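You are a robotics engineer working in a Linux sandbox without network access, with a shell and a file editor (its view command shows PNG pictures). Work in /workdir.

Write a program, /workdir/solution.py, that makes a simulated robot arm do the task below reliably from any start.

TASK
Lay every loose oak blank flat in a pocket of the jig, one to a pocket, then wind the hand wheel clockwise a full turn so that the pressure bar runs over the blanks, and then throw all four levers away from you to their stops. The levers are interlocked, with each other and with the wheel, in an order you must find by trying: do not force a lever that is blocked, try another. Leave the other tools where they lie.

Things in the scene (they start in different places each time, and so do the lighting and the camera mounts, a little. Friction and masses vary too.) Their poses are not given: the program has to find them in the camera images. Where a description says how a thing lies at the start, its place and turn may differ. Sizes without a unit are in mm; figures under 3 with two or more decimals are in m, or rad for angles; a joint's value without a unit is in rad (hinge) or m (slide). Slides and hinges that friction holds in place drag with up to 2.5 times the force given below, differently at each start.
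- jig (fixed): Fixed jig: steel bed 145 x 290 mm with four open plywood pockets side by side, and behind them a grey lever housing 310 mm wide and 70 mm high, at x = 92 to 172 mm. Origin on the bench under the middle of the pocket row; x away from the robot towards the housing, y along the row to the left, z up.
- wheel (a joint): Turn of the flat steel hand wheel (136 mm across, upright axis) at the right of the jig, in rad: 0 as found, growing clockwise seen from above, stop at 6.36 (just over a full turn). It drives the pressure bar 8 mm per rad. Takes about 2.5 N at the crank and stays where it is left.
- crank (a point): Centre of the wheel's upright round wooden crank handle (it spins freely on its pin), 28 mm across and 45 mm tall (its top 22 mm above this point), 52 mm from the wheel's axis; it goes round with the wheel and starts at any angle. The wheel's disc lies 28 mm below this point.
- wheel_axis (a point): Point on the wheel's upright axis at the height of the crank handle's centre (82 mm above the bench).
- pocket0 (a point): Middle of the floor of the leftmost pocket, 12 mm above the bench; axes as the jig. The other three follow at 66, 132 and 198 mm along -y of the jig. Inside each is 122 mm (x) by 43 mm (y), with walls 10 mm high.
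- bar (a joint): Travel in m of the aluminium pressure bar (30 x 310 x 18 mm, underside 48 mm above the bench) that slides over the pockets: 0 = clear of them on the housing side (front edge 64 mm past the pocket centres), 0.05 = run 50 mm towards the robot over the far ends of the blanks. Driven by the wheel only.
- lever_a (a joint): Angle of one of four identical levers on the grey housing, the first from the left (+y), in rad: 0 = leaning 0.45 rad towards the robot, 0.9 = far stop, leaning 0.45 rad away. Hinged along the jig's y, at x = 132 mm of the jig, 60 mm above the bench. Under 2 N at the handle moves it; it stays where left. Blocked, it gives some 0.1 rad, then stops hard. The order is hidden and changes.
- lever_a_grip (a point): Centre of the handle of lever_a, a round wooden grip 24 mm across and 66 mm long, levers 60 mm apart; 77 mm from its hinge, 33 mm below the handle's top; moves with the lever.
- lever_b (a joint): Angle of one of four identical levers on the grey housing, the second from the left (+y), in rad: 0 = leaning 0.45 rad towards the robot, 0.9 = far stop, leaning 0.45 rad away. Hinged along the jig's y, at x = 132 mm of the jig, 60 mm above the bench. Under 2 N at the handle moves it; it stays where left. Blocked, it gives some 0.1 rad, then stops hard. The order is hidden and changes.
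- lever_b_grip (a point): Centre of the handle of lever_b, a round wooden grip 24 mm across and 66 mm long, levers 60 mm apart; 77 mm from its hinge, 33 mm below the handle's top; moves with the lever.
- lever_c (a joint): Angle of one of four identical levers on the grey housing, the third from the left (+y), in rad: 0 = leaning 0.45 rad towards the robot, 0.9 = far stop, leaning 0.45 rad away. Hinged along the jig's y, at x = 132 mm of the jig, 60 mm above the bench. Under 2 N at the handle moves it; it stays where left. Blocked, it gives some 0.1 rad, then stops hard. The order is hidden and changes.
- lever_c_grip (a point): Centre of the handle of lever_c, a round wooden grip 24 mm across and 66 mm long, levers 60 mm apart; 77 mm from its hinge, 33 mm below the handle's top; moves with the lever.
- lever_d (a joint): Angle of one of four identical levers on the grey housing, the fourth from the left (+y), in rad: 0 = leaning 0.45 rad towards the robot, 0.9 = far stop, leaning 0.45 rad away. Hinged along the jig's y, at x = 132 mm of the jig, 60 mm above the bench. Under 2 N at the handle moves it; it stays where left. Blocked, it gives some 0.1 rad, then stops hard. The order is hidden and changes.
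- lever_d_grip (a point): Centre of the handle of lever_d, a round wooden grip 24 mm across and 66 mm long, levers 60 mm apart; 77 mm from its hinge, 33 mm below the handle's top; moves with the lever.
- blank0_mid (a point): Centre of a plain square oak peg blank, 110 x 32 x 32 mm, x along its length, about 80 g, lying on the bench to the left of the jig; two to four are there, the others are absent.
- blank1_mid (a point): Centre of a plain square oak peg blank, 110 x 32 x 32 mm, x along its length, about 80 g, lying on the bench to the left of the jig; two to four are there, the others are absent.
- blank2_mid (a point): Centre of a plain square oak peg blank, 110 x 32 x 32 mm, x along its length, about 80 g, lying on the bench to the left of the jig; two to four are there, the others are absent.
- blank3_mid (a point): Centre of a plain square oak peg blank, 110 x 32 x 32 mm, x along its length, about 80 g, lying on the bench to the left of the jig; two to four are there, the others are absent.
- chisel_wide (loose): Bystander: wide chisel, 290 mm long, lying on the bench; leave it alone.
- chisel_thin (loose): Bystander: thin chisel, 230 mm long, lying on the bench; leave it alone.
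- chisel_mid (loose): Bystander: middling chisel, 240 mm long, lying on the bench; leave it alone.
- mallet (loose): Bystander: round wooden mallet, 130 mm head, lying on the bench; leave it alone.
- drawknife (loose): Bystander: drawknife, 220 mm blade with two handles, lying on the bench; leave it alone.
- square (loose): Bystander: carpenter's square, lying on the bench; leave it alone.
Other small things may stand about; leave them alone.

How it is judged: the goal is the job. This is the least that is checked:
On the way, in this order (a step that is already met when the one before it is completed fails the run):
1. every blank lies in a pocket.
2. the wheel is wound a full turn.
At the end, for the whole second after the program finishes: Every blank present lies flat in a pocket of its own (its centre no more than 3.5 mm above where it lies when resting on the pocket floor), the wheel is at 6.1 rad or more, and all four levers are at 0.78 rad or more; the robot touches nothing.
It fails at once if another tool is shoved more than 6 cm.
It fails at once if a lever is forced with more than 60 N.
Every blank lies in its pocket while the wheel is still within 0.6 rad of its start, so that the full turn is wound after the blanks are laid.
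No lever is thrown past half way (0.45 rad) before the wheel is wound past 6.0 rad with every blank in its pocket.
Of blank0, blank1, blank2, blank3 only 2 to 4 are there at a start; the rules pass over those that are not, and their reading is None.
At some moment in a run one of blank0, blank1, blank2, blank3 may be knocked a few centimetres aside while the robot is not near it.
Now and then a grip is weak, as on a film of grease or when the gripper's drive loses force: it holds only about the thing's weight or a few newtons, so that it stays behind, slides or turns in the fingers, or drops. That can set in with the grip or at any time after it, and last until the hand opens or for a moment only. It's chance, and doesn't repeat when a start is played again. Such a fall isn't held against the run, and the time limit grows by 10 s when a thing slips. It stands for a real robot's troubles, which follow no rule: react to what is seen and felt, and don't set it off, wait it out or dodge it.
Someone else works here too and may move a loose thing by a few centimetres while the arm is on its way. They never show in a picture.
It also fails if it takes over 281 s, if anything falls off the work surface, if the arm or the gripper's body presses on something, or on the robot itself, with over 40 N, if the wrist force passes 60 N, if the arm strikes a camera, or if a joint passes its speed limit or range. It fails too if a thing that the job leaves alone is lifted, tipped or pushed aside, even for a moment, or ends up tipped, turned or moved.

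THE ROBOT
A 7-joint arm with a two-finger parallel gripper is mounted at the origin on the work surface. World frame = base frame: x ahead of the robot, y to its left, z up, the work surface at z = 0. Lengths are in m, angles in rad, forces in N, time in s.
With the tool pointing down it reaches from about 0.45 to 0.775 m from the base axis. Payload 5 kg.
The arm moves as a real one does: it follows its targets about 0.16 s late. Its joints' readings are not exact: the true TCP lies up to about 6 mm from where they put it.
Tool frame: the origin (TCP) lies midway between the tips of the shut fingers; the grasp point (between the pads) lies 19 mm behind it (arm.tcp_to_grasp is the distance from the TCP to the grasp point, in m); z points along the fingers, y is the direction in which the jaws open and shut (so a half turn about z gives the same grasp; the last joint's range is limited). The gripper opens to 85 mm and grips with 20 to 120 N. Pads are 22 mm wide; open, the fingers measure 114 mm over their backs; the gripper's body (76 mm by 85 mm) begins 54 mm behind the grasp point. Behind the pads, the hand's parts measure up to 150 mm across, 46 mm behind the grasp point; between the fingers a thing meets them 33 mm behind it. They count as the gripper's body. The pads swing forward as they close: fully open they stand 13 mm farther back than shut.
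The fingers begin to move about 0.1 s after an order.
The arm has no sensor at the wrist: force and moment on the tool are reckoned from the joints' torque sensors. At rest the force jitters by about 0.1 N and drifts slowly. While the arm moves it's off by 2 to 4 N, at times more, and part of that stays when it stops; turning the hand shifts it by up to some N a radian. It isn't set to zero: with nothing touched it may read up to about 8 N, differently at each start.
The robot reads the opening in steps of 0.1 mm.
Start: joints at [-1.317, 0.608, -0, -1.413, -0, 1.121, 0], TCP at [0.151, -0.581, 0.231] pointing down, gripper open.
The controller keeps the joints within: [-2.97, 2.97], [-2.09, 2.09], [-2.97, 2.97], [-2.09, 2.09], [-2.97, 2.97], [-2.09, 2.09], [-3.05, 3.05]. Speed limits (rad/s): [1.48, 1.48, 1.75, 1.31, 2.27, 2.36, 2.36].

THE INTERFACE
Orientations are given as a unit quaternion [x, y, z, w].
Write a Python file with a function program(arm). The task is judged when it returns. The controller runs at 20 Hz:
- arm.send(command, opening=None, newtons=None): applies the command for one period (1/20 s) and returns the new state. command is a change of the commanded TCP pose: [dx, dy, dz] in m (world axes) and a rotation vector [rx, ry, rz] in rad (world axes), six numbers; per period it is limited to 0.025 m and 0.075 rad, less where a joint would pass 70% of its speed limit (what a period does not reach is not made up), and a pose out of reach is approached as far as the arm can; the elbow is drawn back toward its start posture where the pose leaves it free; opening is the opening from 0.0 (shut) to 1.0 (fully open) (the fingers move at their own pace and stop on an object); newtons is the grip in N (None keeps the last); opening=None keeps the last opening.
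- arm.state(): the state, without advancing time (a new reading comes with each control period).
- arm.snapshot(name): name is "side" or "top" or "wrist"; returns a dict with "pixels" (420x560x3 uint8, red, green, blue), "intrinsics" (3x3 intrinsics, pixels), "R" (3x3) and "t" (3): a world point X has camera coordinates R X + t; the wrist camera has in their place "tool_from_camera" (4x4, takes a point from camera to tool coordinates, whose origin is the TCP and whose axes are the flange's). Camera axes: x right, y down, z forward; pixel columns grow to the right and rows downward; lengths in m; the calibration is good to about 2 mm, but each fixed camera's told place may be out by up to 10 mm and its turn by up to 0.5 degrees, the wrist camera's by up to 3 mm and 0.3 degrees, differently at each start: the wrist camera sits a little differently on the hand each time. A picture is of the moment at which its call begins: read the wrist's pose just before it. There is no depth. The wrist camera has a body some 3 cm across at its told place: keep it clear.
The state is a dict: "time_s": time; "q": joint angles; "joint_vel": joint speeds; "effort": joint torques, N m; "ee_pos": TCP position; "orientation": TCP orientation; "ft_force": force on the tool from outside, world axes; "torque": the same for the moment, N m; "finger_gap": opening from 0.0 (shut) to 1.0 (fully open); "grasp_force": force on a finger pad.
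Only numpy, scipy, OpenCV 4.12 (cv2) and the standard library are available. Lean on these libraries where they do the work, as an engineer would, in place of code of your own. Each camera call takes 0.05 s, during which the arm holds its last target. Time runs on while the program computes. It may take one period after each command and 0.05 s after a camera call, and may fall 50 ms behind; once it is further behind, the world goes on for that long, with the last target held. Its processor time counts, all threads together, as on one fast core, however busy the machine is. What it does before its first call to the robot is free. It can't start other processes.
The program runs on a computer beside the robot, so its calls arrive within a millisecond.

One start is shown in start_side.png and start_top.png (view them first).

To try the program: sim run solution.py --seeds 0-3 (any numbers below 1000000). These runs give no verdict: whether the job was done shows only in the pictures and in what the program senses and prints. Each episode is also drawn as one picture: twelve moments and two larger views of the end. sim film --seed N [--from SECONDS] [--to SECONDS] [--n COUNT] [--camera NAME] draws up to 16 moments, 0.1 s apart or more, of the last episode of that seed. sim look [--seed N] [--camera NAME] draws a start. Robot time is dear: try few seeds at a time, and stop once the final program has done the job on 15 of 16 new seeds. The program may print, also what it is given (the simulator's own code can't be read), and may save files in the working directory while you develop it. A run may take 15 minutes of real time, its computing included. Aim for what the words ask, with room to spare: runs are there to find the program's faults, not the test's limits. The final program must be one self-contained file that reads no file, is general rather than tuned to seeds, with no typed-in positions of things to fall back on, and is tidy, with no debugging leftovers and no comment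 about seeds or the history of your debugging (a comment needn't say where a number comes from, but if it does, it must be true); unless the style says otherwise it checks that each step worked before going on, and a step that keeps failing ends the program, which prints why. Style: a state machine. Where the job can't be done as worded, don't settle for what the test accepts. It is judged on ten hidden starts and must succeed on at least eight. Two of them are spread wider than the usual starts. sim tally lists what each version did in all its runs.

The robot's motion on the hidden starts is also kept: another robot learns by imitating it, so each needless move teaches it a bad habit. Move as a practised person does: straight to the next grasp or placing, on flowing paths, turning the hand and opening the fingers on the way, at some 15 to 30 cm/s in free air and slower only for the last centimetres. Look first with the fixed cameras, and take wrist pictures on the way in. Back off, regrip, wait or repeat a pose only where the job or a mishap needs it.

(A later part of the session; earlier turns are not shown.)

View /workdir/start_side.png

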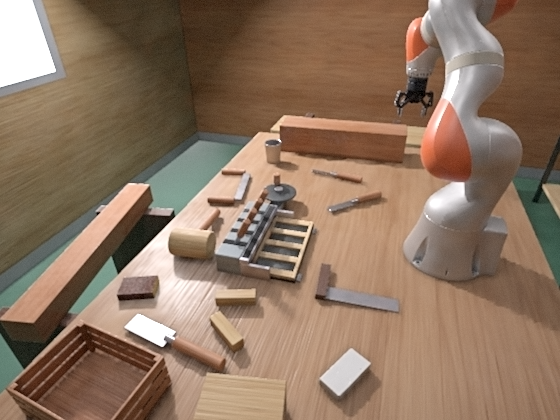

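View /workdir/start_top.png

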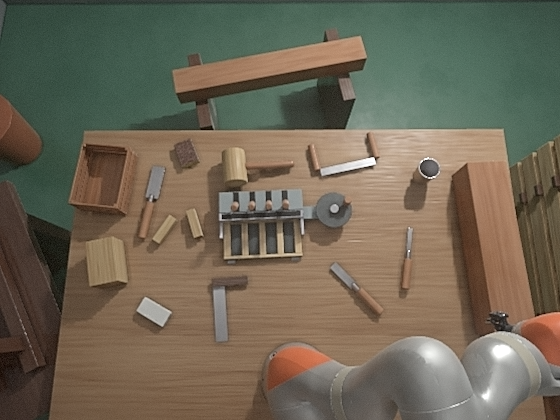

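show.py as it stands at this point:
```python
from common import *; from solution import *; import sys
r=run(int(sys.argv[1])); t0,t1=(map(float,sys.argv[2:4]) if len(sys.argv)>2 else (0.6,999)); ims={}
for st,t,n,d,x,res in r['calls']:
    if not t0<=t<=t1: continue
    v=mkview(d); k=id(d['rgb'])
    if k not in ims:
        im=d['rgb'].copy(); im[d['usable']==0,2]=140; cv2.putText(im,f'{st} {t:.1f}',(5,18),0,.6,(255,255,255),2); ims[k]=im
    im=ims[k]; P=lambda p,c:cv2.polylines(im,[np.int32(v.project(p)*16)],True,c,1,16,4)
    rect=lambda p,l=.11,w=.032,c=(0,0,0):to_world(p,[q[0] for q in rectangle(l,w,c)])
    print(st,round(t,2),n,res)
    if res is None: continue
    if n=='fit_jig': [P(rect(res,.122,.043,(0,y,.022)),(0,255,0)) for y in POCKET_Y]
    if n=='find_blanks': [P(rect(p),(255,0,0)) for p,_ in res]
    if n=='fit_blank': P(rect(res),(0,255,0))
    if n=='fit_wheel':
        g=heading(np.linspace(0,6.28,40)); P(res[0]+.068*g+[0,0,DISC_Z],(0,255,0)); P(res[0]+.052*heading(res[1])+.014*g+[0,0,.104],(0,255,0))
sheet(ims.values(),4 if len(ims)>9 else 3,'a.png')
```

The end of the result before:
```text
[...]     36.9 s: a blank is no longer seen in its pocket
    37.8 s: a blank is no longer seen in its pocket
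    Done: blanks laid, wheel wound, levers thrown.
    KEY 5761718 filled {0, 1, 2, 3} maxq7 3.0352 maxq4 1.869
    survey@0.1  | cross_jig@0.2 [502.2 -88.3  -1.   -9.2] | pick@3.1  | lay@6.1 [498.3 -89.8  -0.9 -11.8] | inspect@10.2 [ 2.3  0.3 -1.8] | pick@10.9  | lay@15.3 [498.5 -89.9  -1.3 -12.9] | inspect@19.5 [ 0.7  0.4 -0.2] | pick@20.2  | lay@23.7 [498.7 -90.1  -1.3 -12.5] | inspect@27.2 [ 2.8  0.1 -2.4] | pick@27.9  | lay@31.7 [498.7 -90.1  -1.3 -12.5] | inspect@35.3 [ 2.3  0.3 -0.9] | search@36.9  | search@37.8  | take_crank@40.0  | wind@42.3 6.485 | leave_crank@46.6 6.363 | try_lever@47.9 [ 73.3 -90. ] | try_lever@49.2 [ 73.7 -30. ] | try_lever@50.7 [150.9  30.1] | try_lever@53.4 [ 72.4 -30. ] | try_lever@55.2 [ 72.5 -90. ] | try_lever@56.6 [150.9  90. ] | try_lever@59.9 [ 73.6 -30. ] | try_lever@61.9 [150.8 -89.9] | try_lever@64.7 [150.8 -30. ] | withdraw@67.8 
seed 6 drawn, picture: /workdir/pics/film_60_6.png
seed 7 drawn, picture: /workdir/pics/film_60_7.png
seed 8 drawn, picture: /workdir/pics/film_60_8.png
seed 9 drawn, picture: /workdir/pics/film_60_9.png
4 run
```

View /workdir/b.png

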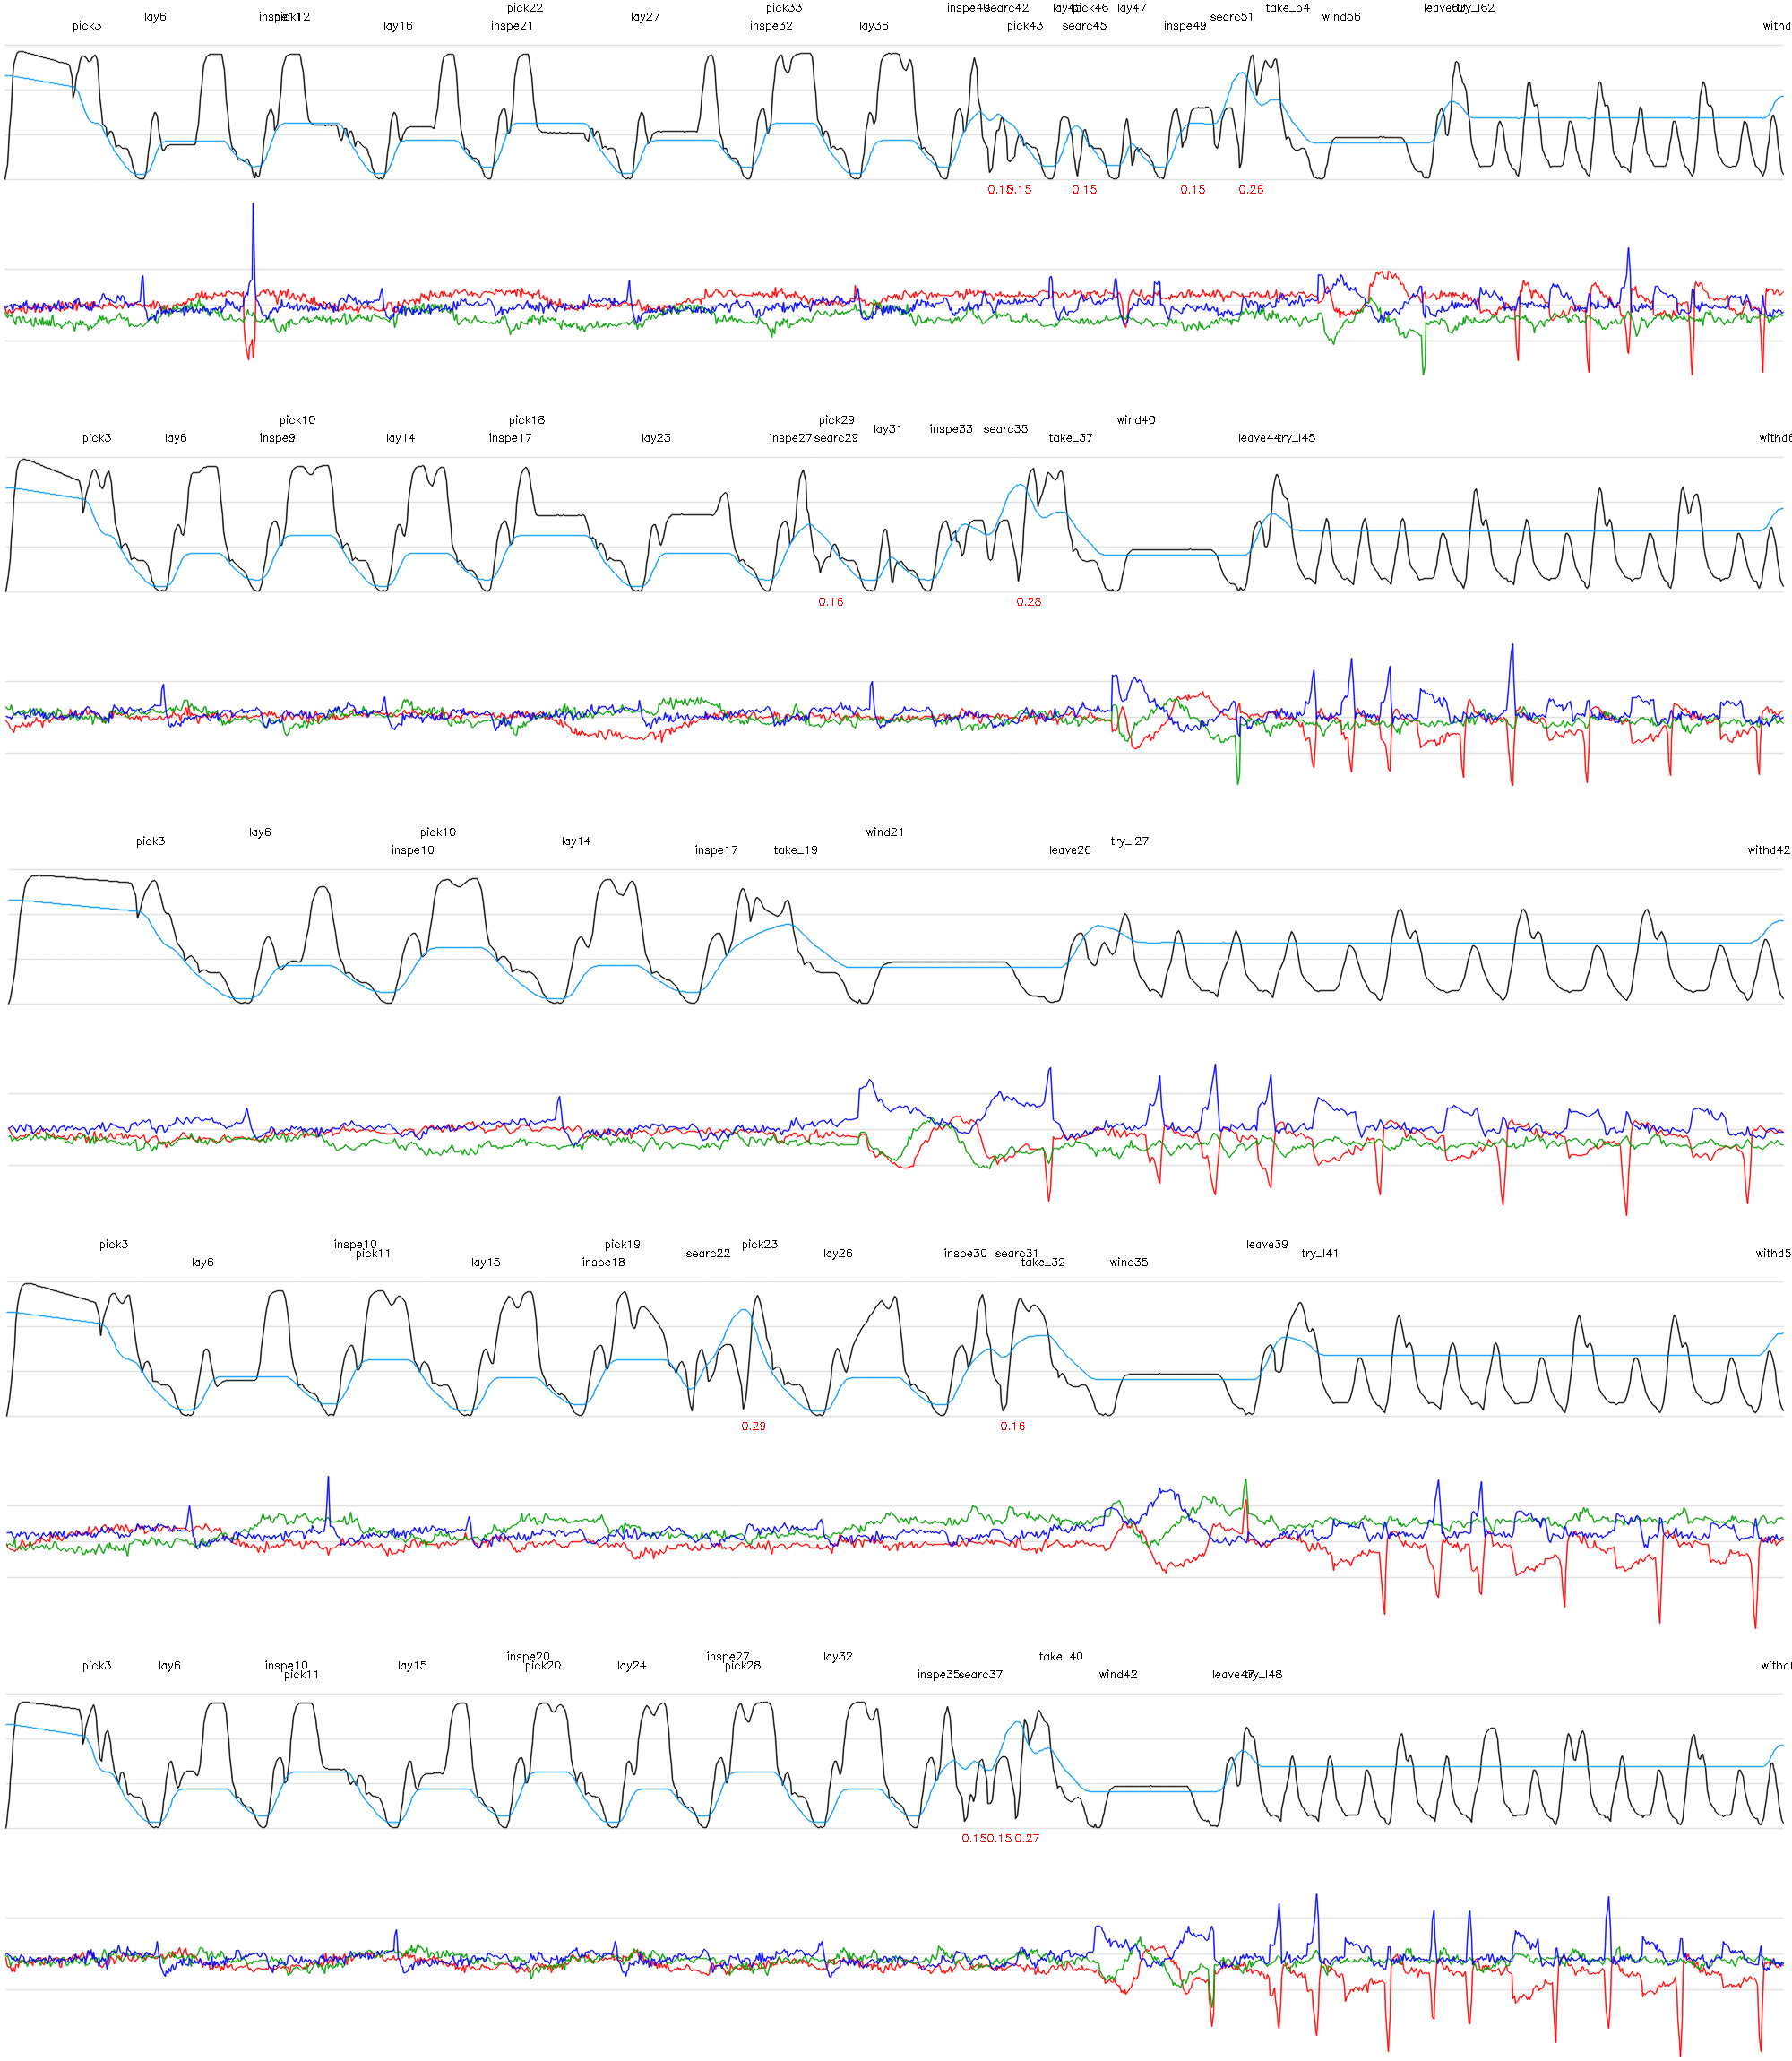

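```bash
cd /workdir; python3 show.py 8 19 25; mv a.png c.png; python3 show.py 6 27 37; mv a.png b.png; python3 show.py 5 11 12 ; mv a.png d.png; python3 show.py 5 41 44; python3 -c "
import cv2,numpy as np
cv2.imwrite('a.png',np.vstack([cv2.imread(x+'.png') for x in 'cda']))"
```

View /workdir/a.png

View /workdir/b.png

```text
pick 21.1 find_blanks []
pick 21.45 find_blanks []
search 22.1 find_blanks []
search 22.1 find_blanks []
search 22.1 find_blanks []
search 23.0 find_blanks [(array([0.6618, 0.3412, 0.0292, 1.2217]), 0.6038790345191956)]
search 23.12 find_blanks [(array([0.6591, 0.3337, 0.0412, 1.2217]), 0.6286846399307251)]
search 23.19 find_blanks [(array([0.6569, 0.3277, 0.0512, 1.2217]), 0.6330761313438416)]
search 23.19 fit_blank [0.661  0.3407 0.0292 1.2146]
pick 24.14 find_blanks [(array([0.6604, 0.3392, 0.0292, 1.2217]), 0.929896354675293)]
pick 24.14 fit_blank [0.6613 0.3394 0.0292 1.2186]
pick 24.49 find_blanks [(array([0.6613, 0.3394, 0.0292, 1.2217]), 0.9335442781448364)]
pick 24.49 fit_blank [0.6614 0.3392 0.0292 1.218 ]
inspect 27.95 fit_blank [ 0.4187 -0.0096  0.0442  0.0943]
search 28.95 find_blanks [(array([ 0.4376, -0.141 ,  0.0297,  0.0873]), 0.9459186792373657), (array([ 0.4268, -0.0728,  0.0297,  0.0873]), 0.8054951429367065)]
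search 28.95 find_blanks [(array([ 0.4327, -0.1398,  0.0417,  0.0873]), 0.9785442352294922), (array([ 0.421 , -0.0059,  0.0417,  0.0873]), 0.8224760293960571), (array([ 0.4286, -0.0743,  0.0417,  0.0873]), 0.7428730130195618)]
search 28.95 find_blanks [(array([ 0.4295, -0.1401,  0.0517,  0.0873]), 0.9614344239234924), (array([ 0.4214, -0.0107,  0.0517,  0.0873]), 0.8885834813117981), (array([ 0.4257, -0.0778,  0.0517,  0.0873]), 0.7147083282470703)]
search 29.01 fit_blank [ 0.4315 -0.1409  0.0443  0.0873]
pick 29.36 find_blanks [(array([ 0.4314, -0.1393,  0.0443,  0.0873]), 0.9761871695518494)]
pick 29.36 fit_blank [ 0.4315 -0.1409  0.0444  0.0865]
pick 29.71 find_blanks [(array([ 0.4313, -0.1393,  0.0444,  0.0873]), 0.9715756773948669)]
pick 29.71 fit_blank [ 0.4319 -0.1409  0.0435  0.0865]
lay 31.81 fit_jig [ 0.4296 -0.108  -0.0024  0.0913]
inspect 33.66 fit_blank [ 0.4321 -0.1405  0.0434  0.0919]
search 34.96 find_blanks []
search 34.96 find_blanks [(array([ 0.432 , -0.1402,  0.0416,  0.0873]), 0.740928053855896)]
search 34.96 find_blanks []
search 35.86 find_blanks [(array([ 0.4249, -0.0043,  0.0296,  0.0873]), 0.9550503492355347), (array([ 0.4329, -0.0774,  0.0296,  0.0873]), 0.8700021505355835), (array([ 0.4389, -0.146 ,  0.0296,  0.0873]), 0.7810491323471069)]
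search 35.97 find_blanks [(array([ 0.4216, -0.0029,  0.0416,  0.0873]), 0.9632937908172607), (array([ 0.4293, -0.0729,  0.0416,  0.0873]), 0.8646237850189209), (array([ 0.435 , -0.1383,  0.0416,  0.0873]), 0.7759546041488647)]
search 36.04 find_blanks [(array([ 0.4186, -0.0048,  0.0516,  0.0873]), 0.9462574124336243), (array([ 0.4292, -0.0713,  0.0516,  0.0873]), 0.840143620967865), (array([ 0.4348, -0.1351,  0.0516,  0.0873]), 0.7513159513473511)]
search 36.04 fit_blank [ 0.4229 -0.0048  0.0372  0.0877]
inspect 11.56 fit_blank [ 0.4745 -0.1929  0.0474 -0.0432]
inspect 11.56 fit_blank [ 0.4622 -0.1924  0.0464 -0.0442]
search 41.81 find_blanks [(array([ 0.4693, -0.1271,  0.0304,  0.    ]), 0.8381298184394836), (array([ 0.4725, -0.0599,  0.0304,  0.    ]), 0.7341791987419128), (array([0.4757, 0.0089, 0.0304, 0.    ]), 0.6959420442581177)]
search 41.81 find_blanks [(array([ 0.4661, -0.1271,  0.0424,  0.    ]), 0.8726865649223328), (array([0.4741, 0.0025, 0.0424, 0.    ]), 0.763674259185791), (array([ 0.4693, -0.0631,  0.0424,  0.    ]), 0.7622309923171997)]
search 41.86 find_blanks [(array([ 0.4661, -0.1255,  0.0524,  0.    ]), 0.858404278755188), (array([ 0.4645, -0.0647,  0.0524,  0.    ]), 0.7526150941848755), (array([ 0.4709, -0.0007,  0.0524,  0.    ]), 0.7502154111862183)]
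search 41.86 fit_blank [ 0.4639 -0.1271  0.0444 -0.0398]
search 42.61 find_blanks [(array([ 0.4731, -0.0571,  0.0304,  0.    ]), 0.7489574551582336)]
search 42.61 find_blanks [(array([ 0.4699, -0.0635,  0.0424,  0.    ]), 0.8235006928443909), (array([ 0.4732, -0.1939,  0.0424,  3.0543]), 0.7484338879585266)]
search 42.61 find_blanks [(array([ 0.4635, -0.0683,  0.0524,  0.    ]), 0.8045092225074768), (array([ 0.4702, -0.192 ,  0.0524,  3.0543]), 0.777282178401947)]
search 42.66 fit_blank [ 0.4687 -0.1905  0.0561  3.0923]
pick 42.96 find_blanks [(array([ 0.4703, -0.1905,  0.0561,  0.    ]), 0.7541708946228027)]
pick 42.96 fit_blank [ 0.4733 -0.1925  0.0488 -0.0411]
pick 43.36 find_blanks [(array([ 0.4715, -0.194 ,  0.0488,  3.0543]), 0.7910653948783875)]
pick 43.36 fit_blank [ 0.4745 -0.1928  0.0471  3.0975]
```

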